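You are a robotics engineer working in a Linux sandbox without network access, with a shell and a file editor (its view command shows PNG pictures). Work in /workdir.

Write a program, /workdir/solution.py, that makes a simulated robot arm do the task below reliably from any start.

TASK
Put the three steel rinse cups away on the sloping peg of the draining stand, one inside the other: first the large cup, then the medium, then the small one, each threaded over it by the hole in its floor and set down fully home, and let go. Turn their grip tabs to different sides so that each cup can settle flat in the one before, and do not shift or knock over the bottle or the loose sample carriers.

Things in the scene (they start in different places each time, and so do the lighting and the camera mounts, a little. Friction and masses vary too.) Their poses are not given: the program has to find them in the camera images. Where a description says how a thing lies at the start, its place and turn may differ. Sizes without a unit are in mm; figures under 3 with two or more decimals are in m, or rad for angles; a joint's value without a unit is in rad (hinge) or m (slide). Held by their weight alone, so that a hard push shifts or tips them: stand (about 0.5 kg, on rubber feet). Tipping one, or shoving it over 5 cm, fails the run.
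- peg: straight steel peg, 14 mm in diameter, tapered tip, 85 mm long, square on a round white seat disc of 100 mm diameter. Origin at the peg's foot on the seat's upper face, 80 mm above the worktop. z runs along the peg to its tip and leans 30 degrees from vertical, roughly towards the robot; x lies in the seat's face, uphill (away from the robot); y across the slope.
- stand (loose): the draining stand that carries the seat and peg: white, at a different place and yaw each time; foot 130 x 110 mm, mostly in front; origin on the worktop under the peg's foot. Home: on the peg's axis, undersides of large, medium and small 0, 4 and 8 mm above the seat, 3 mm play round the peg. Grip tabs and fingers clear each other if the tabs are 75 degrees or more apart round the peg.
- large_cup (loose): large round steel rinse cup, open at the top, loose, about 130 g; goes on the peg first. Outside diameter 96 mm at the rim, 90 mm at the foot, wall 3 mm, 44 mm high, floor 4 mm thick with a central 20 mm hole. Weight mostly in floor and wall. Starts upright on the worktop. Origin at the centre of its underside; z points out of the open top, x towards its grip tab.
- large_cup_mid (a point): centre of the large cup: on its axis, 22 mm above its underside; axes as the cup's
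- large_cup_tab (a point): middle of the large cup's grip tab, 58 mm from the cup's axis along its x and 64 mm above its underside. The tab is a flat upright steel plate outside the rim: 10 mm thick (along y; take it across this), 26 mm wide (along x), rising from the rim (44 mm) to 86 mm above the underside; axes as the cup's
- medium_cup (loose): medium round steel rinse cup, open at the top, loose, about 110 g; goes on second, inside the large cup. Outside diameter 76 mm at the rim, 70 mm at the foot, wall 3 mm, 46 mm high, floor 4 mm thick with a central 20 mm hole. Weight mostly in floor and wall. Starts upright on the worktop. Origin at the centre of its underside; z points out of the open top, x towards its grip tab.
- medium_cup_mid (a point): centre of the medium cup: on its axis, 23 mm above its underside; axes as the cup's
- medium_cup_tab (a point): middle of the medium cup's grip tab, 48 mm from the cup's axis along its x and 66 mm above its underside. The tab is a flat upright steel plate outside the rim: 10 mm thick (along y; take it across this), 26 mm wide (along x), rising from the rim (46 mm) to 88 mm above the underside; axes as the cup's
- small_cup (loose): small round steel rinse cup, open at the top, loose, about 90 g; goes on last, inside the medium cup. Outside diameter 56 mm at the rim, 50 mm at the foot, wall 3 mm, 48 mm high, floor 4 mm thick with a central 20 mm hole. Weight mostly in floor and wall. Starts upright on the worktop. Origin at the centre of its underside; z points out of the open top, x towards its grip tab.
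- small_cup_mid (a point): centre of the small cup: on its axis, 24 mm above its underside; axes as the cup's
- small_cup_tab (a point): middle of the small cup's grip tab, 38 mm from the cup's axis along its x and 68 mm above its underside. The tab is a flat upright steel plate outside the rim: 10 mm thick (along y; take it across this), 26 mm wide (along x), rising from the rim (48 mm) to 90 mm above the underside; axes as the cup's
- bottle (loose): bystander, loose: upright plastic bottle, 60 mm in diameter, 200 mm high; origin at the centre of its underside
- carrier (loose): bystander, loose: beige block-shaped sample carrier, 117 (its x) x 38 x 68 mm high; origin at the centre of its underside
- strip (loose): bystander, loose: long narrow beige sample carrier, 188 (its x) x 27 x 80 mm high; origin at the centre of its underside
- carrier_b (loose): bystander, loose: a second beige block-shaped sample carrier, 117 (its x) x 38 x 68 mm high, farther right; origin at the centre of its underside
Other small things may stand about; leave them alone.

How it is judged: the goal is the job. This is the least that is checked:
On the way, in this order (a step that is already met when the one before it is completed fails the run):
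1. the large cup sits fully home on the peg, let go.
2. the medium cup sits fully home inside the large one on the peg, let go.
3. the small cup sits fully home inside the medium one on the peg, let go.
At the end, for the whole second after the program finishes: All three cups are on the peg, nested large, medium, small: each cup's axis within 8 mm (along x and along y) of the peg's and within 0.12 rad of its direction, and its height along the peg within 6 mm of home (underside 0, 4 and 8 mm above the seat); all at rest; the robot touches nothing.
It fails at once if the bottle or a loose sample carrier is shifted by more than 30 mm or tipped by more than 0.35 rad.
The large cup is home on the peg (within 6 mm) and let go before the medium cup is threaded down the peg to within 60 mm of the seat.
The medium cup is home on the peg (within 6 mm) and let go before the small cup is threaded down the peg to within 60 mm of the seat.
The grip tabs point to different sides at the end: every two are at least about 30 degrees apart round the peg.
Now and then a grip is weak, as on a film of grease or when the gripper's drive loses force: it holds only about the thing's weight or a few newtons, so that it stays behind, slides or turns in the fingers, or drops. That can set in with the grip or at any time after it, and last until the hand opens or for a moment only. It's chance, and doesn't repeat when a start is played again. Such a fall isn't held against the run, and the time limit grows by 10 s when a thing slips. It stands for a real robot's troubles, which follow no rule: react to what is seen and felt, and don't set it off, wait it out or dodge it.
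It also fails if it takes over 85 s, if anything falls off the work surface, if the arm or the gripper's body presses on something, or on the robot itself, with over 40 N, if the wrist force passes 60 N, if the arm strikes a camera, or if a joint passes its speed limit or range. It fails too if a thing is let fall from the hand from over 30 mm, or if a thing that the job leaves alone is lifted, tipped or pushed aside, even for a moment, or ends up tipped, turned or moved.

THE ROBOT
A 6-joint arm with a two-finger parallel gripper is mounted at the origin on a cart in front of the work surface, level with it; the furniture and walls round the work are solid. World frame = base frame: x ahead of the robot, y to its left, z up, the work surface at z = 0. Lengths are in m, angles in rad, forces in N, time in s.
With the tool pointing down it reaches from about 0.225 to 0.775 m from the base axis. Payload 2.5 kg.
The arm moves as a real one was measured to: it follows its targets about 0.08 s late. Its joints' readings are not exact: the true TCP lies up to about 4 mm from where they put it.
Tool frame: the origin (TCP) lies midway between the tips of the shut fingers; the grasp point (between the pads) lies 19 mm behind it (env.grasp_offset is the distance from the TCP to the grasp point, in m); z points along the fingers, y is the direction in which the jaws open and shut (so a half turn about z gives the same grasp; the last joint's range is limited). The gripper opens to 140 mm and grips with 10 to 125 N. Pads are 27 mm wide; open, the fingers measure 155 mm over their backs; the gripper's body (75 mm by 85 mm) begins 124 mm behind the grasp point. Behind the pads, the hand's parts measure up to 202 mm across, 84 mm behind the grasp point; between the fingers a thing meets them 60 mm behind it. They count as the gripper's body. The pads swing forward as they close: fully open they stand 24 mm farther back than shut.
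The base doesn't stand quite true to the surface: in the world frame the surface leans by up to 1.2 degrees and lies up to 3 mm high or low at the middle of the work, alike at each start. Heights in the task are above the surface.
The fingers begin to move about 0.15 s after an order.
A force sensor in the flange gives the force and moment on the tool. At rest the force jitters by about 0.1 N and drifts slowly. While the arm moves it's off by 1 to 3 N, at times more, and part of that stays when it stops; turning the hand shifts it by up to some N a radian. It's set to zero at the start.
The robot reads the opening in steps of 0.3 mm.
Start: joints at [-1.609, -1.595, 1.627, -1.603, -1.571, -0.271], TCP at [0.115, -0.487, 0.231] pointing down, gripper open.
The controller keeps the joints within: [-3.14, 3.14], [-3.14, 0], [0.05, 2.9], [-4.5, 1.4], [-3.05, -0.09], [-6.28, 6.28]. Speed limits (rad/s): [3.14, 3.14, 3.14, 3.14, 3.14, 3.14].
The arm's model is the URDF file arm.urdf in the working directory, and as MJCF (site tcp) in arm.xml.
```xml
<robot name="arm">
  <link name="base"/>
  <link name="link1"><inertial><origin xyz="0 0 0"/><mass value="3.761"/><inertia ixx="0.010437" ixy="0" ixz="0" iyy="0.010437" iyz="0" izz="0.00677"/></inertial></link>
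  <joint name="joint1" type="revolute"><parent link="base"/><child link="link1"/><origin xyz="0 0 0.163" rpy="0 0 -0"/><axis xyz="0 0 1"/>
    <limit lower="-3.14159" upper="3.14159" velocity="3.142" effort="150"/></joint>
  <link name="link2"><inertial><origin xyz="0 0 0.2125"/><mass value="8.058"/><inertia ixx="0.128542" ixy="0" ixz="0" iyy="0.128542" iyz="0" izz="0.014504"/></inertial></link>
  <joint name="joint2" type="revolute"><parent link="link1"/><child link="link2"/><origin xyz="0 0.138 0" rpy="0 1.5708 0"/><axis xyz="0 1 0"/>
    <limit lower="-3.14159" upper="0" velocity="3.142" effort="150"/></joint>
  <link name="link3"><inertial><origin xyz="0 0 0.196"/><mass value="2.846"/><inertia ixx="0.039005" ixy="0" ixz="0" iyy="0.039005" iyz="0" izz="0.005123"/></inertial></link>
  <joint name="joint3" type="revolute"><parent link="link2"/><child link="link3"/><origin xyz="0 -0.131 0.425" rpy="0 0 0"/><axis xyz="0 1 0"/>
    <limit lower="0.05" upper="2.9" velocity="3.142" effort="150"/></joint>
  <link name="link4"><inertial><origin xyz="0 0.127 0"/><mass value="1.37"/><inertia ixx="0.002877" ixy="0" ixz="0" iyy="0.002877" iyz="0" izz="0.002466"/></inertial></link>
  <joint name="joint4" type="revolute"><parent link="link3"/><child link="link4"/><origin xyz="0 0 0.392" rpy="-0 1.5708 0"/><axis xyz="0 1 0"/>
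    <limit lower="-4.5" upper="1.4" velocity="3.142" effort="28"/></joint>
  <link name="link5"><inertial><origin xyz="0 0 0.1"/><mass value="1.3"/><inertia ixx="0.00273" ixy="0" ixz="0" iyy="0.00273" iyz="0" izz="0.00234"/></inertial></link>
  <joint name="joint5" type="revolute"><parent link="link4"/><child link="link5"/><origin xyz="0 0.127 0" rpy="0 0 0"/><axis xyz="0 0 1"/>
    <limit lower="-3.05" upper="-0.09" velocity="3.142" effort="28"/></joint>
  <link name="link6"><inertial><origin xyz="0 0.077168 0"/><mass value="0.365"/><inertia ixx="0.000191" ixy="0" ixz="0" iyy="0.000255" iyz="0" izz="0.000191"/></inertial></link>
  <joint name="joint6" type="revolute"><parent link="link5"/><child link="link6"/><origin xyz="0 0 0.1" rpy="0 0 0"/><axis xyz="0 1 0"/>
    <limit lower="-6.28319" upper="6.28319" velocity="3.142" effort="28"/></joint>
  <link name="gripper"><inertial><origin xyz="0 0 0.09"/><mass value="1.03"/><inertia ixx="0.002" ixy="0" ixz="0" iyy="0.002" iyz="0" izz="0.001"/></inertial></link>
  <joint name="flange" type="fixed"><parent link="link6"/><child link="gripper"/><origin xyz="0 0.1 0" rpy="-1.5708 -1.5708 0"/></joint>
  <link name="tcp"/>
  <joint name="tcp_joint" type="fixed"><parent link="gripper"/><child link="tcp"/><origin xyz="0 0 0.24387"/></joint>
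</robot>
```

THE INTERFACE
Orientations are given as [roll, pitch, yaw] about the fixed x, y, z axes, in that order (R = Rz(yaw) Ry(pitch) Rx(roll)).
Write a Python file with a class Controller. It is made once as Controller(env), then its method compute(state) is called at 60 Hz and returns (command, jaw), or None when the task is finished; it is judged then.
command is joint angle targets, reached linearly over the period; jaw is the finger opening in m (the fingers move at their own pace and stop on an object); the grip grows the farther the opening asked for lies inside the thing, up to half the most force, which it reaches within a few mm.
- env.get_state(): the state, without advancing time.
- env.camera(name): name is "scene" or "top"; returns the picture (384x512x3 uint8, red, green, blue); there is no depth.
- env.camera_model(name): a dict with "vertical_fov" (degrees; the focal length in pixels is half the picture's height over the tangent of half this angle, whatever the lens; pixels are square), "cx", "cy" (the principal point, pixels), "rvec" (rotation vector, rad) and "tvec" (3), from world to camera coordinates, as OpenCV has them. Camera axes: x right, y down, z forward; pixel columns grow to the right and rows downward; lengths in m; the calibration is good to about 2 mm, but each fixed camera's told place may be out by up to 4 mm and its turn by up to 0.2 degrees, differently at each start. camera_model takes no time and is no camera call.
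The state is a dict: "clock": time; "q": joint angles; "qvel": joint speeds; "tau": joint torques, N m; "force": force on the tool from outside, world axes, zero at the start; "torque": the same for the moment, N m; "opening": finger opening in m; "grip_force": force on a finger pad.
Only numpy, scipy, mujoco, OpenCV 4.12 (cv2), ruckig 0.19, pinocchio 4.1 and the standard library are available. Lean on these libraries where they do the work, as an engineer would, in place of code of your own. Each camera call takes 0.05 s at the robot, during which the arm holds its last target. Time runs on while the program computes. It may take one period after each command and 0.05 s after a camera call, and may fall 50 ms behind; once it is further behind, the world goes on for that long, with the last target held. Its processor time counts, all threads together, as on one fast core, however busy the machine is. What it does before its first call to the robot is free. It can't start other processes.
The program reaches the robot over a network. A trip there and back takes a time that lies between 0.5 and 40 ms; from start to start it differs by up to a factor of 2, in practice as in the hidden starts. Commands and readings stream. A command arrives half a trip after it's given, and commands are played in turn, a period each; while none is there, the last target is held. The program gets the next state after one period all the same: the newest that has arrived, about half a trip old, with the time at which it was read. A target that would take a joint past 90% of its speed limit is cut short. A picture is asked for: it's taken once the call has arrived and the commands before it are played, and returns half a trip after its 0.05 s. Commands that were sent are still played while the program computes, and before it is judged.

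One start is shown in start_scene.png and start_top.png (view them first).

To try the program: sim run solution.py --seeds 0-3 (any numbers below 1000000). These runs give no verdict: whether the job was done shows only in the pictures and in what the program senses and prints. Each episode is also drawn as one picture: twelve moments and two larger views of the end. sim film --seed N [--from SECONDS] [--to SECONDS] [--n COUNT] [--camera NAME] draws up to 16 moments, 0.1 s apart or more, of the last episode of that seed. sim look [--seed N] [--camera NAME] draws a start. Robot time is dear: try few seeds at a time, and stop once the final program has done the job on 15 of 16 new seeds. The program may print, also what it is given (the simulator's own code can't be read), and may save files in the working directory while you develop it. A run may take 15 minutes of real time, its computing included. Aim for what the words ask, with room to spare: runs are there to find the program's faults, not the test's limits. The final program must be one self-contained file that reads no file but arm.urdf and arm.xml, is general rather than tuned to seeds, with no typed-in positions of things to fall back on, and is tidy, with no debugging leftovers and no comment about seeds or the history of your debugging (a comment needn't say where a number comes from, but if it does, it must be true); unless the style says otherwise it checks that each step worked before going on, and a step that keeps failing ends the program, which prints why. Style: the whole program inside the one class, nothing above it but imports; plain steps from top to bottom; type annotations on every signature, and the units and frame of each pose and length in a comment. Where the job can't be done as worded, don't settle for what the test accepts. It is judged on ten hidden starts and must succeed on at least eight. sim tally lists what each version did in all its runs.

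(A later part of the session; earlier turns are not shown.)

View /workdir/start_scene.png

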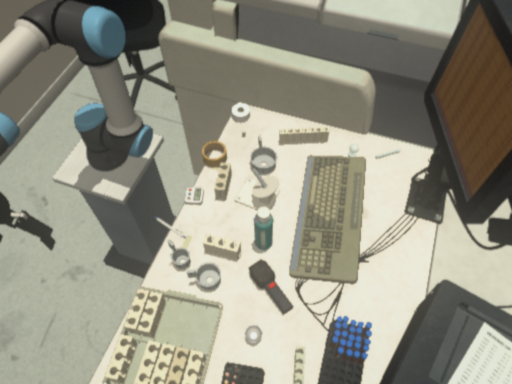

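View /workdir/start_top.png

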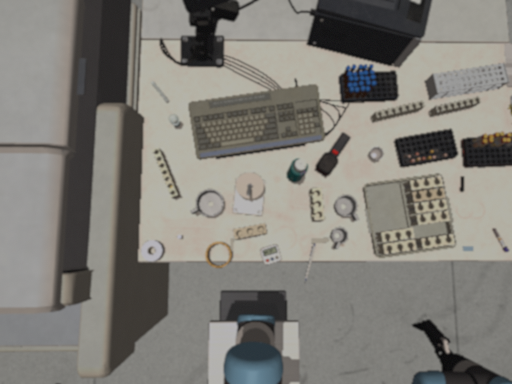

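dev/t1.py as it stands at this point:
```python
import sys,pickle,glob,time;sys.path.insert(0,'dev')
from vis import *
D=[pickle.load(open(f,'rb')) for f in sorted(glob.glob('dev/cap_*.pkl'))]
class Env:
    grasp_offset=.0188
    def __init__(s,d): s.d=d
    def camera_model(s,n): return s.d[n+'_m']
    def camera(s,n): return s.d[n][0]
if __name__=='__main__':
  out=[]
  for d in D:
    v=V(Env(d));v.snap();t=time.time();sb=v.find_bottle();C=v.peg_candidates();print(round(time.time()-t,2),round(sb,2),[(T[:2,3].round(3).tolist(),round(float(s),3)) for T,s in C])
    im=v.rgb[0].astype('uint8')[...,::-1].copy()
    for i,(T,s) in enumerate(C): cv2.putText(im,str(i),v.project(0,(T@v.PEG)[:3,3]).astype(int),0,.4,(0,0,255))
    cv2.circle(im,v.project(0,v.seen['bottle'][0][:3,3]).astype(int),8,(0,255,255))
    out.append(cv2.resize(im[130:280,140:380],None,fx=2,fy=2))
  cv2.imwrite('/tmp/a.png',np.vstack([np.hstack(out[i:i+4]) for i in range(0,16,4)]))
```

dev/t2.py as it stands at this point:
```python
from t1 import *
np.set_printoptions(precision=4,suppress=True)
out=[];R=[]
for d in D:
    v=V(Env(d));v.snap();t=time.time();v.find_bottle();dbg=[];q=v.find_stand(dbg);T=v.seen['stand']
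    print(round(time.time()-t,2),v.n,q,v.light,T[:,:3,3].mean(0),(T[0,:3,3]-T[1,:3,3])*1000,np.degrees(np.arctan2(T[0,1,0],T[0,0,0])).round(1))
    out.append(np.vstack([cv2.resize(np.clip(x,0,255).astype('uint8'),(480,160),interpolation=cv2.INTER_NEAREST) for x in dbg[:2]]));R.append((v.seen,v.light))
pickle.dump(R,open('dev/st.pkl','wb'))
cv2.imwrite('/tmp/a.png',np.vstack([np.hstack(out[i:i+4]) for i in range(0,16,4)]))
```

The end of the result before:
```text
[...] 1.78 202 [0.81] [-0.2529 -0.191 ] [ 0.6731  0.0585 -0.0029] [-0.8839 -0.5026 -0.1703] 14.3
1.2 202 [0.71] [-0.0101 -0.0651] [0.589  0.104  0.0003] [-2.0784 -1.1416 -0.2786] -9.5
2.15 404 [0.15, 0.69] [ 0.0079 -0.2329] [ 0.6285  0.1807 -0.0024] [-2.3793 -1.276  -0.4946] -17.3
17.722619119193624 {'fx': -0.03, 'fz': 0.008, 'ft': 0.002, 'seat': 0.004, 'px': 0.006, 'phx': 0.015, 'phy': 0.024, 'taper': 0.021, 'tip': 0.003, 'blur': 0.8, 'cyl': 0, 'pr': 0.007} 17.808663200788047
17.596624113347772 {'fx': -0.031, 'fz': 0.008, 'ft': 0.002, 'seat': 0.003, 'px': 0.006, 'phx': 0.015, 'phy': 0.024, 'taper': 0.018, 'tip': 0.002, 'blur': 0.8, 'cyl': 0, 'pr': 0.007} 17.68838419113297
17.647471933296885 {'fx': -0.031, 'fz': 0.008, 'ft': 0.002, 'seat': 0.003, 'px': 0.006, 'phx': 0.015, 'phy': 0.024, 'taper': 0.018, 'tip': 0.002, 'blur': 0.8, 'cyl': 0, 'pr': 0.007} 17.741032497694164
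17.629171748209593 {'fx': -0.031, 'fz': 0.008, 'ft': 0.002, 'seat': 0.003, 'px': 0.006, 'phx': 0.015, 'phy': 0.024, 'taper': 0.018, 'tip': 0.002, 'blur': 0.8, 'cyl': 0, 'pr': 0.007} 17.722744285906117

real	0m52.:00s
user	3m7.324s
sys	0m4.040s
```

```bash
cd /workdir; python - <<'E'
import re
s=open('dev/vis.py').read()
s=re.sub(r"G=dict\(.*\)\n","G=dict(fx=-.03,fz=.008,ft=.002,seat=.004,px=.006,phx=.015,phy=.024,taper=.018,tip=.0025,blur=.8,cyl=0,pr=.007)\n",s,1)
s+='''
    def cup_candidates(self,name,n=3):
        P=self.grid();score=np.zeros((2,*P.shape[:2]),'f4');seen,self.seen=self.seen,{}
        for rows in np.array_split(np.arange(P.shape[0]),2):
            for cols in np.array_split(np.arange(P.shape[1]),6):
                tile=P[np.ix_(rows,cols)];T=self.frame(tile.mean((0,1)))
                for c in (0,1):
                    win=self.window(c,name,T,0);A=self.render(c,name,T,self.light,win,1,False)
                    tm=A[...,2:7]@np.float32([.62,.38,.38,.28,.12]);mask=self.region(A,3).astype('f4')
                    at=self.project(c,tile)-self.project(c,T[:3,3])+[win[1].start,win[0].start]
                    lo=np.maximum(at.min((0,1)).astype(int)-2,0);hi=at.max((0,1)).astype(int)+3+len(tm)
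                    ncc=cv2.matchTemplate(self.gray[c][lo[1]:hi[1],lo[0]:hi[0]],tm,cv2.TM_CCOEFF_NORMED,mask=mask)
                    score[c][np.ix_(rows,cols)]=cv2.remap(np.nan_to_num(ncc,posinf=0,neginf=0),(at-lo).astype('f4'),None,cv2.INTER_LINEAR)
        self.seen=seen
        best=ndimage.gaussian_filter(ndimage.maximum_filter(score,(1,3,3)).mean(0),.7)
        return [(self.frame(P[i]),best[i]) for i in self.peaks(best,n)]
    def find_cup(self,name,dbg=None):
        res=[];C=self.cup_candidates(name)
        for T,s in C:
            if s<C[0][1]-.15: break
            Ts,_,q=self.fit(name,[T,T],3,1,axes=())
            cs=[]
            for y in np.arange(24)*np.pi/12:
                t=0
                for c in (0,1):
                    win=self.window(c,name,Ts[c],0);A=self.render(c,name,Ts[c]@self.frame([0,0,0],[0,0,y]),self.light,win)
                    t+=self.shade(A,self.gray[c][win],A[...,1]<.05)[2]
                cs.append(t)
            Ts=Ts@self.frame([0,0,0],[0,0,np.argmin(cs)*np.pi/12])
            Ts,_,q=self.fit(name,Ts,2,1)
            g=[];res.append((*self.fit(name,Ts,3,2,dbg=g),g,np.sort(cs)[:4]-min(cs)))
        self.seen[name],_,q,g,cs=max(res,key=lambda r:r[2])
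        if dbg is not None: dbg+=g
        return [round(float(c[1]),2) for c in C],[round(float(r[2]),2) for r in res],cs.round(3)
'''
open('dev/vis.py','w').write(s)
E
cat > dev/t4.py <<'E'
from t1 import *
from multiprocessing import Pool
np.set_printoptions(precision=4,suppress=True)
def one(d):
    cv2.setNumThreads(1)
    v=V(Env(d));v.snap();v.find_bottle();v.find_stand();o=[];txt=''
    for n in V.CUPS:
        t=time.time();dbg=[];q=v.find_cup(n,dbg);T=v.seen[n]
        txt+=f"{n:6} {time.time()-t:.1f} {q} {T[:,:3,3].mean(0)} {((T[0,0,3]-T[1,0,3])*1000):.1f} {np.degrees(np.arctan2(-T[0,1,0],-T[0,0,0])):.0f}\n"
        o.append(np.hstack([cv2.resize(np.clip(x,0,255).astype('uint8'),(318,106),interpolation=cv2.INTER_NEAREST) for x in dbg[:2]]))
    return txt,np.hstack(o),v.seen,v.light
R=Pool(4).map(one,D)
for r in R: print(r[0])
cv2.imwrite('/tmp/a.png',np.vstack([r[1] for r in R]));pickle.dump([r[2:] for r in R],open('dev/st.pkl','wb'))
A=[];b=[]
for r in R:
    p=np.array([r[2][n][:,:3,3].mean(0) for n in ('stand',*V.CUPS)]);A+=[p]
A=np.array(A);C=(A-A.mean(1,keepdims=True)).reshape(-1,3);k=np.linalg.lstsq(C[:,:2],C[:,2])[0];print(k,np.std(C[:,2]-C[:,:2]@k),A.mean((0,1)),A[...,2].mean(1).std(),(C[:,2]-C[:,:2]@k).reshape(-1,4).mean(0))
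E
OMP_NUM_THREADS=1 python dev/t4.py
```

View /tmp/a.png

```text
large  0.7 ([0.89, 0.6, 0.48], [0.82], array([0.   , 0.073, 0.168, 0.212])) [ 0.5458  0.2897 -0.0078] -1.6 -3
medium 0.6 ([0.87, 0.55, 0.55], [0.84], array([0.   , 0.039, 0.235, 0.235])) [ 0.6127 -0.2188 -0.0091] -2.0 6
small  0.5 ([0.79, 0.53, 0.51], [0.7], array([0.   , 0.168, 0.231, 0.317])) [ 0.4532 -0.2861 -0.0057] -1.9 -18

large  0.5 ([0.87, 0.63, 0.55], [0.86], array([0.   , 0.103, 0.112, 0.132])) [ 0.5075 -0.079   0.0065] 2.1 -38
medium 1.6 ([0.78, 0.68, 0.64], [0.78, 0.53, 0.34], array([0.   , 0.039, 0.215, 0.249])) [ 0.5644 -0.2735  0.0072] 1.7 -31
small  0.5 ([0.89, 0.66, 0.63], [0.86], array([0.   , 0.149, 0.368, 0.507])) [0.555  0.2249 0.0062] 2.8 11

large  0.6 ([0.84, 0.5, 0.39], [0.83], array([0.   , 0.12 , 0.126, 0.166])) [ 0.5232 -0.2417  0.0113] 2.8 26
medium 1.7 ([0.67, 0.54, 0.53], [0.57, 0.08, 0.19], array([0.   , 0.035, 0.047, 0.072])) [0.4136 0.2486 0.0153] 3.4 -60
small  0.6 ([0.86, 0.55, 0.49], [0.83], array([0.   , 0.099, 0.118, 0.12 ])) [ 0.5919 -0.3431  0.0093] 2.0 -39

large  0.5 ([0.82, 0.57, 0.48], [0.76], array([0.   , 0.006, 0.036, 0.065])) [ 0.5328 -0.2456  0.    ] -2.4 -37
medium 0.7 ([0.74, 0.67, 0.56], [0.74, 0.49], array([0.   , 0.153, 0.158, 0.182])) [ 0.4754 -0.1323 -0.    ] -2.6 5
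small  0.5 ([0.75, 0.55, 0.53], [0.82], array([0.   , 0.154, 0.352, 0.39 ])) [ 0.4917  0.2201 -0.0042] -1.4 47

large  0.8 ([0.82, 0.57, 0.44], [0.81], array([0.   , 0.173, 0.191, 0.194])) [ 0.5338 -0.2042 -0.0031] -1.0 -58
medium 0.6 ([0.78, 0.52, 0.45], [0.8], array([0.   , 0.149, 0.186, 0.254])) [ 0.5753  0.2036 -0.0041] 0.3 -17
small  0.5 ([0.76, 0.54, 0.53], [0.79], array([0.   , 0.303, 0.328, 0.331])) [ 0.6513 -0.1968 -0.005 ] -1.3 62

large  0.8 ([0.79, 0.55, 0.44], [0.79], array([0.   , 0.13 , 0.146, 0.176])) [ 0.5977 -0.3026  0.0034] -0.9 -32
medium 0.8 ([0.78, 0.56, 0.51], [0.85], array([0.   , 0.23 , 0.303, 0.311])) [ 0.5235 -0.195   0.004 ] -0.4 61
small  0.5 ([0.85, 0.53, 0.53], [0.82], array([0.   , 0.056, 0.278, 0.343])) [0.5968 0.2382 0.0013] -1.5 11

large  0.7 ([0.8, 0.49, 0.43], [0.83], array([0.   , 0.202, 0.238, 0.255])) [ 0.5672  0.1667 -0.0008] 2.0 -45
medium 0.7 ([0.83, 0.57, 0.53], [0.81], array([0.   , 0.328, 0.349, 0.352])) [ 0.6188 -0.3142 -0.0059] -0.1 0
small  0.5 ([0.8, 0.54, 0.53], [0.75], array([0.   , 0.207, 0.243, 0.326])) [ 0.4734 -0.2498 -0.0042] 1.8 -31

large  0.5 ([0.82, 0.62, 0.48], [0.82], array([0.   , 0.213, 0.232, 0.241])) [ 0.5612 -0.3376  0.0034] 2.6 31
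medium 0.4 ([0.82, 0.55, 0.54], [0.8], array([0.   , 0.277, 0.315, 0.338])) [ 0.6104 -0.1321  0.0015] 1.7 -13
small  0.3 ([0.84, 0.55, 0.53], [0.8], array([0.   , 0.335, 0.336, 0.426])) [0.5533 0.3312 0.0018] 1.0 1

large  0.6 ([0.75, 0.55, 0.41], [0.79], array([0.   , 0.177, 0.191, 0.201])) [ 0.5195 -0.2336  0.004 ] -3.0 19
medium 0.5 ([0.84, 0.59, 0.54], [0.81], array([0.   , 0.094, 0.168, 0.241])) [ 0.6141 -0.3119  0.0029] -3.0 -4
small  0.3 ([0.85, 0.56, 0.56], [0.36], array([0.   , 0.018, 0.039, 0.051])) [0.5647 0.3487 0.0045] -1.4 -102

large  1.3 ([0.72, 0.67, 0.62], [0.79, 0.46, 0.22], array([0.   , 0.101, 0.123, 0.144])) [ 0.5528 -0.2224  0.0001] 1.1 -32
medium 0.5 ([0.86, 0.61, 0.6], [0.79], array([0.   , 0.099, 0.188, 0.258])) [ 0.5275  0.2757 -0.0002] -0.3 13
small  0.4 ([0.89, 0.66, 0.63], [0.61], array([0.   , 0.015, 0.122, 0.165])) [ 0.4137 -0.2838  0.0023] 0.5 6

large  0.5 ([0.84, 0.6, 0.58], [0.85], array([0.   , 0.117, 0.211, 0.251])) [0.5895 0.1721 0.0118] 3.9 43
medium 0.5 ([0.76, 0.56, 0.5], [0.77], array([0.   , 0.204, 0.247, 0.299])) [ 0.4688 -0.129   0.0108] 4.0 -29
small  0.5 ([0.81, 0.53, 0.51], [0.81], array([0.   , 0.262, 0.422, 0.462])) [ 0.565  -0.2375  0.0091] 3.7 43

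large  0.5 ([0.68, 0.49, 0.47], [0.79], array([0.   , 0.106, 0.122, 0.148])) [ 0.5634 -0.0859 -0.0055] -4.2 -2
medium 0.7 ([0.72, 0.57, 0.48], [0.78, 0.25], array([0.   , 0.217, 0.253, 0.258])) [ 0.5035 -0.2563 -0.0044] -5.0 -15
small  0.7 ([0.69, 0.59, 0.57], [0.63, 0.04, 0.0], array([0.   , 0.066, 0.095, 0.099])) [ 0.5964  0.2634 -0.0088] -4.4 -25

large  0.5 ([0.76, 0.47, 0.47], [0.83], array([0.   , 0.18 , 0.203, 0.208])) [ 0.536   0.2349 -0.0111] 1.4 -31
medium 0.4 ([0.75, 0.55, 0.51], [0.8], array([0.   , 0.225, 0.267, 0.312])) [ 0.6042 -0.3018 -0.0083] -0.7 2
small  0.4 ([0.8, 0.57, 0.53], [0.79], array([0.   , 0.226, 0.297, 0.299])) [ 0.5929 -0.2013 -0.0084] -0.1 -16

large  0.5 ([0.81, 0.56, 0.45], [0.78], array([0.   , 0.09 , 0.102, 0.118])) [ 0.5271 -0.2141 -0.0019] -0.5 27
medium 0.5 ([0.88, 0.48, 0.43], [0.85], array([0.   , 0.283, 0.295, 0.401])) [ 0.5949 -0.3226 -0.0027] -0.5 -44
small  0.3 ([0.8, 0.58, 0.55], [0.64], array([0.   , 0.092, 0.227, 0.343])) [ 0.6269  0.3519 -0.0035] -1.3 -10

large  0.5 ([0.8, 0.53, 0.53], [0.8], array([0.   , 0.209, 0.217, 0.219])) [0.5518 0.2612 0.0006] 0.6 -60
medium 0.9 ([0.66, 0.56, 0.45], [0.74, 0.12], array([0.   , 0.155, 0.231, 0.264])) [ 0.4906 -0.2269  0.0034] 0.7 34
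small  0.5 ([0.82, 0.54, 0.54], [0.72], array([0.   , 0.168, 0.299, 0.362])) [ 0.5768 -0.334   0.0009] 0.1 -11

large  0.8 ([0.79, 0.63, 0.47], [0.8], array([0.   , 0.136, 0.139, 0.156])) [ 0.5836 -0.2382 -0.0023] -1.1 -17
medium 0.7 ([0.76, 0.53, 0.41], [0.81], array([0.   , 0.227, 0.228, 0.232])) [ 0.5863  0.3311 -0.0045] -2.7 30
small  0.6 ([0.77, 0.53, 0.51], [0.8], array([0.   , 0.119, 0.312, 0.325])) [ 0.6226 -0.3355 -0.0033] -0.2 41

[-0.0056 -0.0005] 0.001220629755486311 [ 0.5711 -0.045   0.0003] 0.005862755384311782 [ 0.0008  0.0001 -0.0001 -0.0008]
<stdin>:3: DeprecationWarning: 'count' is passed as positional argument
```

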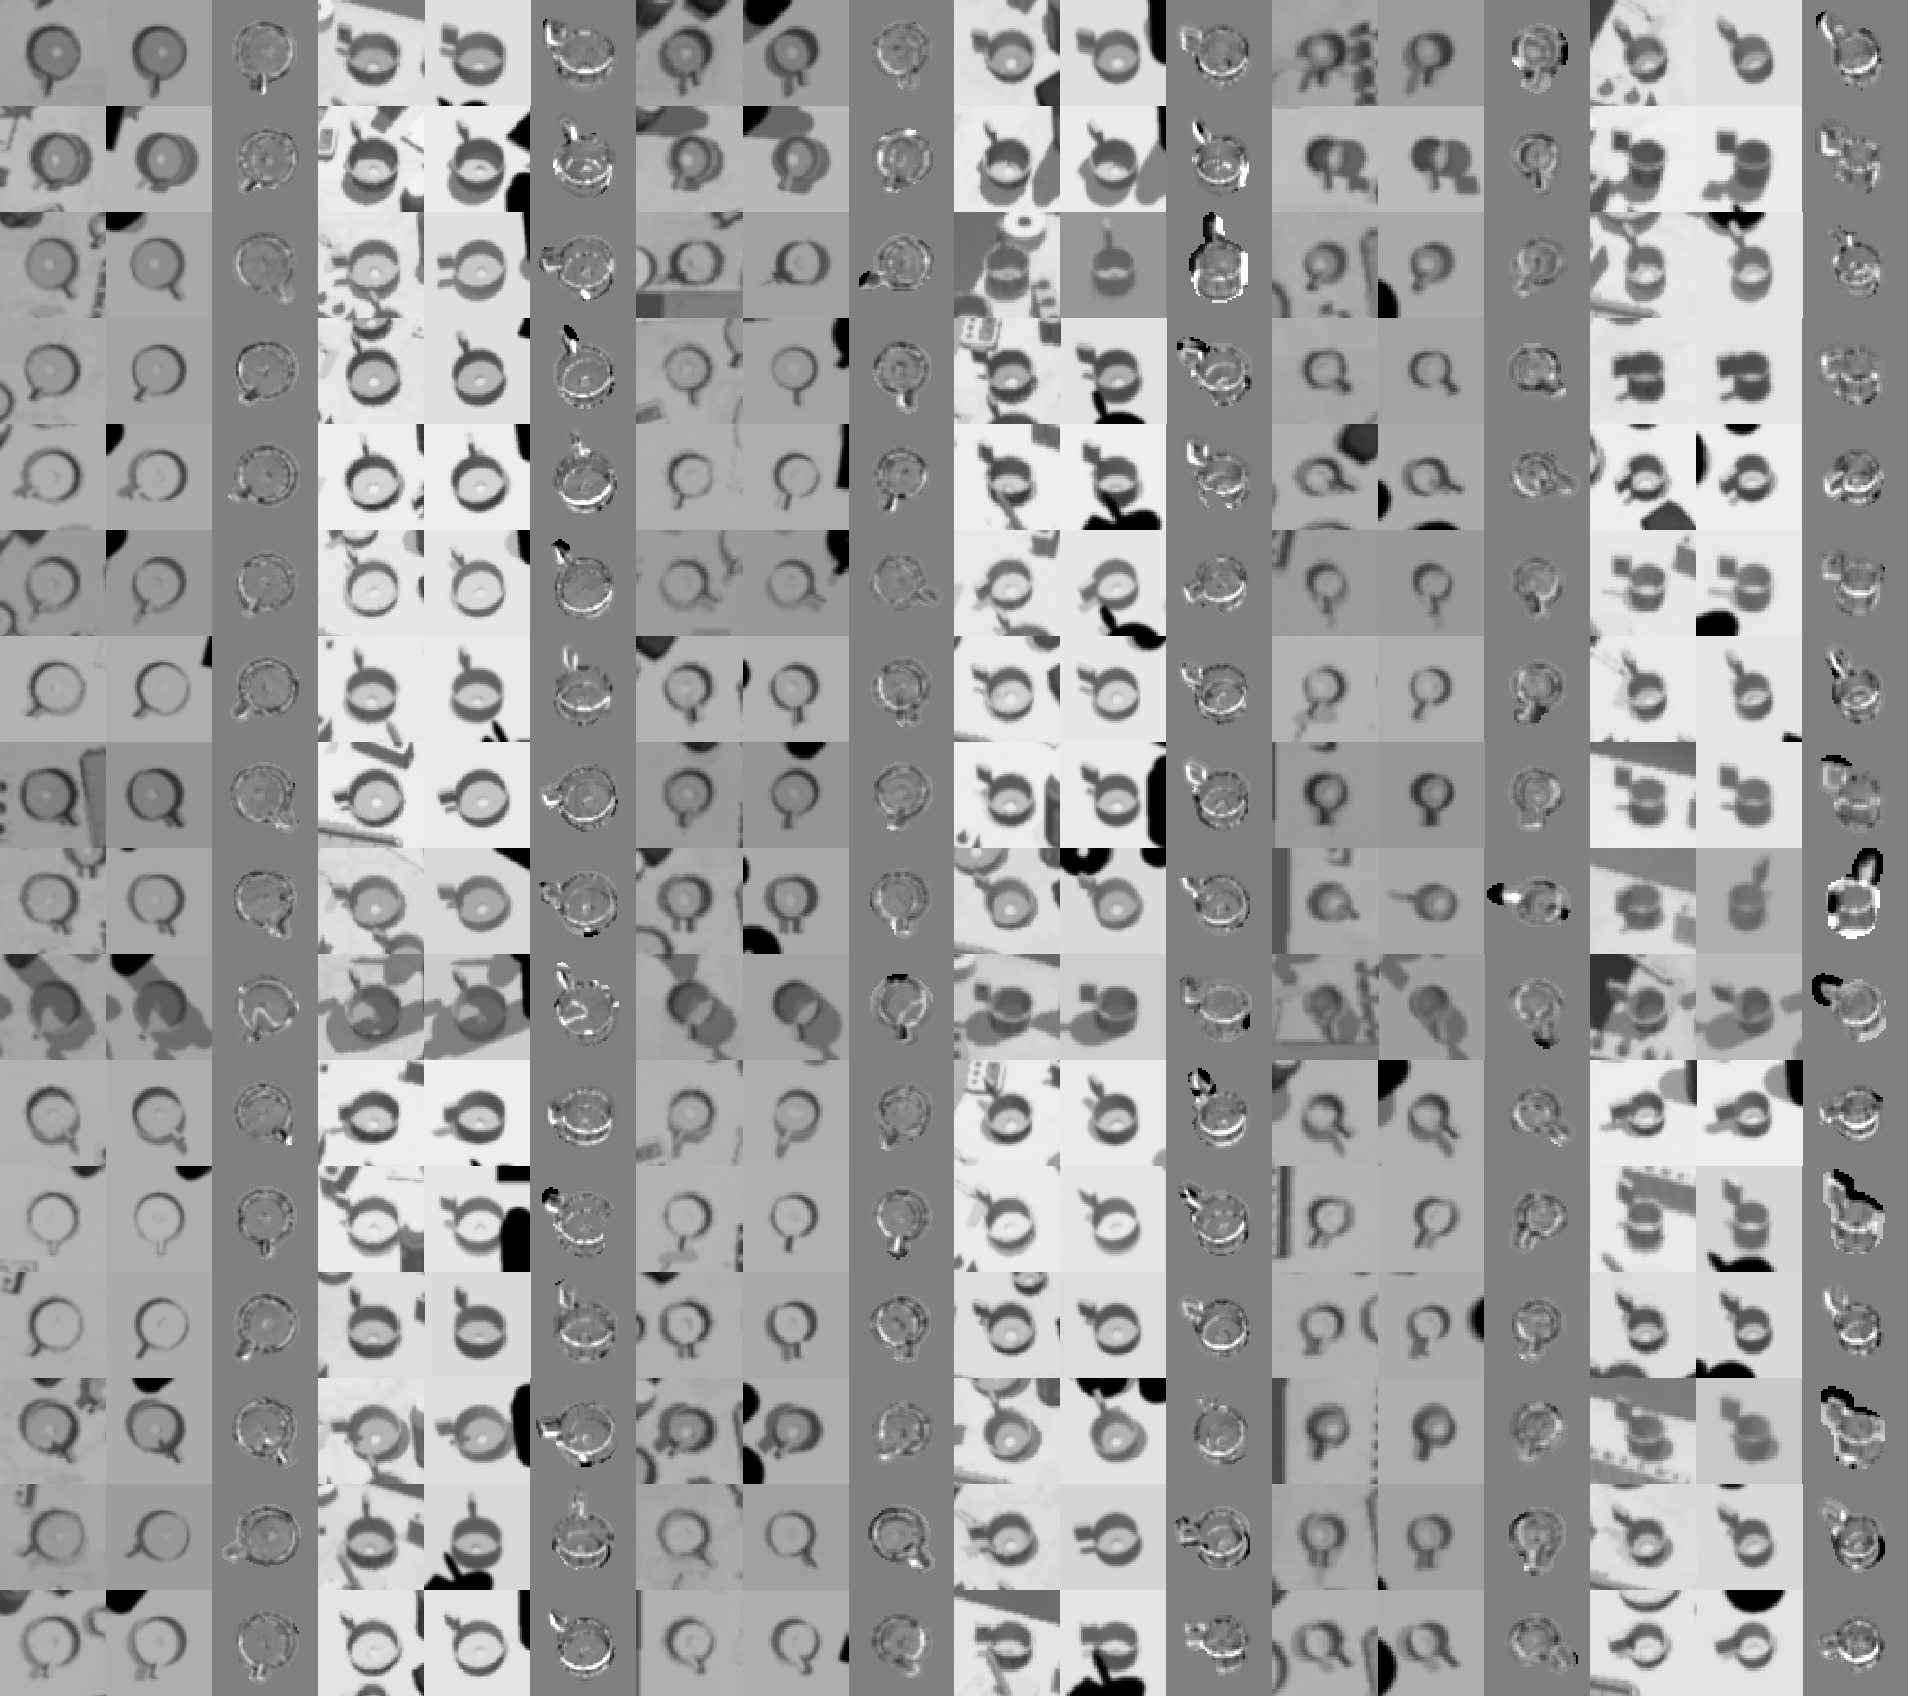

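```bash
cd /workdir; cat > dev/t5.py <<'E'
from t1 import *
R=pickle.load(open('dev/st.pkl','rb'))
for gam in (1,1.5,2.2):
  for blur in (.7,.85,1.):
    t=[]
    for d,(seen,L) in list(zip(D,R))[::2]:
        V.G['blur']=blur;v=V(Env(d));v.snap();v.seen=seen
        for n in ('large','medium'):
            for c in (0,1):
                T=seen[n][c];win=v.window(c,n,T);A=v.render(c,n,T,L,win,2);m=v.region(A,2);I=v.gray[c][win]
                k=v.shade(A,(I/255)**gam,m)[0];r=(np.maximum(A[...,2:]@k,0)**(1/gam)*255-I)[m];t.append(np.mean(abs(r)))
    print(gam,blur,np.mean(t[::2]),np.mean(t[1::2]))
d=D[3];v=V(Env(d));v.snap();o=[]
for c in (0,1):
    im=cv2.resize(v.rgb[c].astype('uint8')[...,::-1],None,fx=3,fy=3,interpolation=cv2.INTER_CUBIC)
    for y,z,col in ((.42,0,(255,0,0)),(.45,.1,(0,255,0)),(.45,.2,(0,0,255)),(.5,.1,(0,255,255))):
        for x in np.arange(.1,.9,.05): cv2.circle(im,(v.project(c,np.array([x,y,z]))*3+1).astype(int),2,col,-1)
    o.append(im[200:1100,150:700] if c==0 else im[:900,400:1300])
cv2.imwrite('/tmp/a.png',np.hstack(o))
E
python dev/t5.py
```

View /tmp/a.png

```text
1 0.7 5.3641249955746595 7.952321335733453
1 0.85 4.783206407699698 7.581727467830325
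1 1.0 4.597060917699922 7.630663142418873
1.5 0.7 5.499667994156207 7.687672518223518
1.5 0.85 4.884909490434463 7.339556752350556
1.5 1.0 4.603798293194348 7.444007182767482
2.2 0.7 5.933670742877608 7.9237337423753464
2.2 0.85 5.367399829110244 7.775838350791556
2.2 1.0 5.030244175159452 8.077759543555514
```

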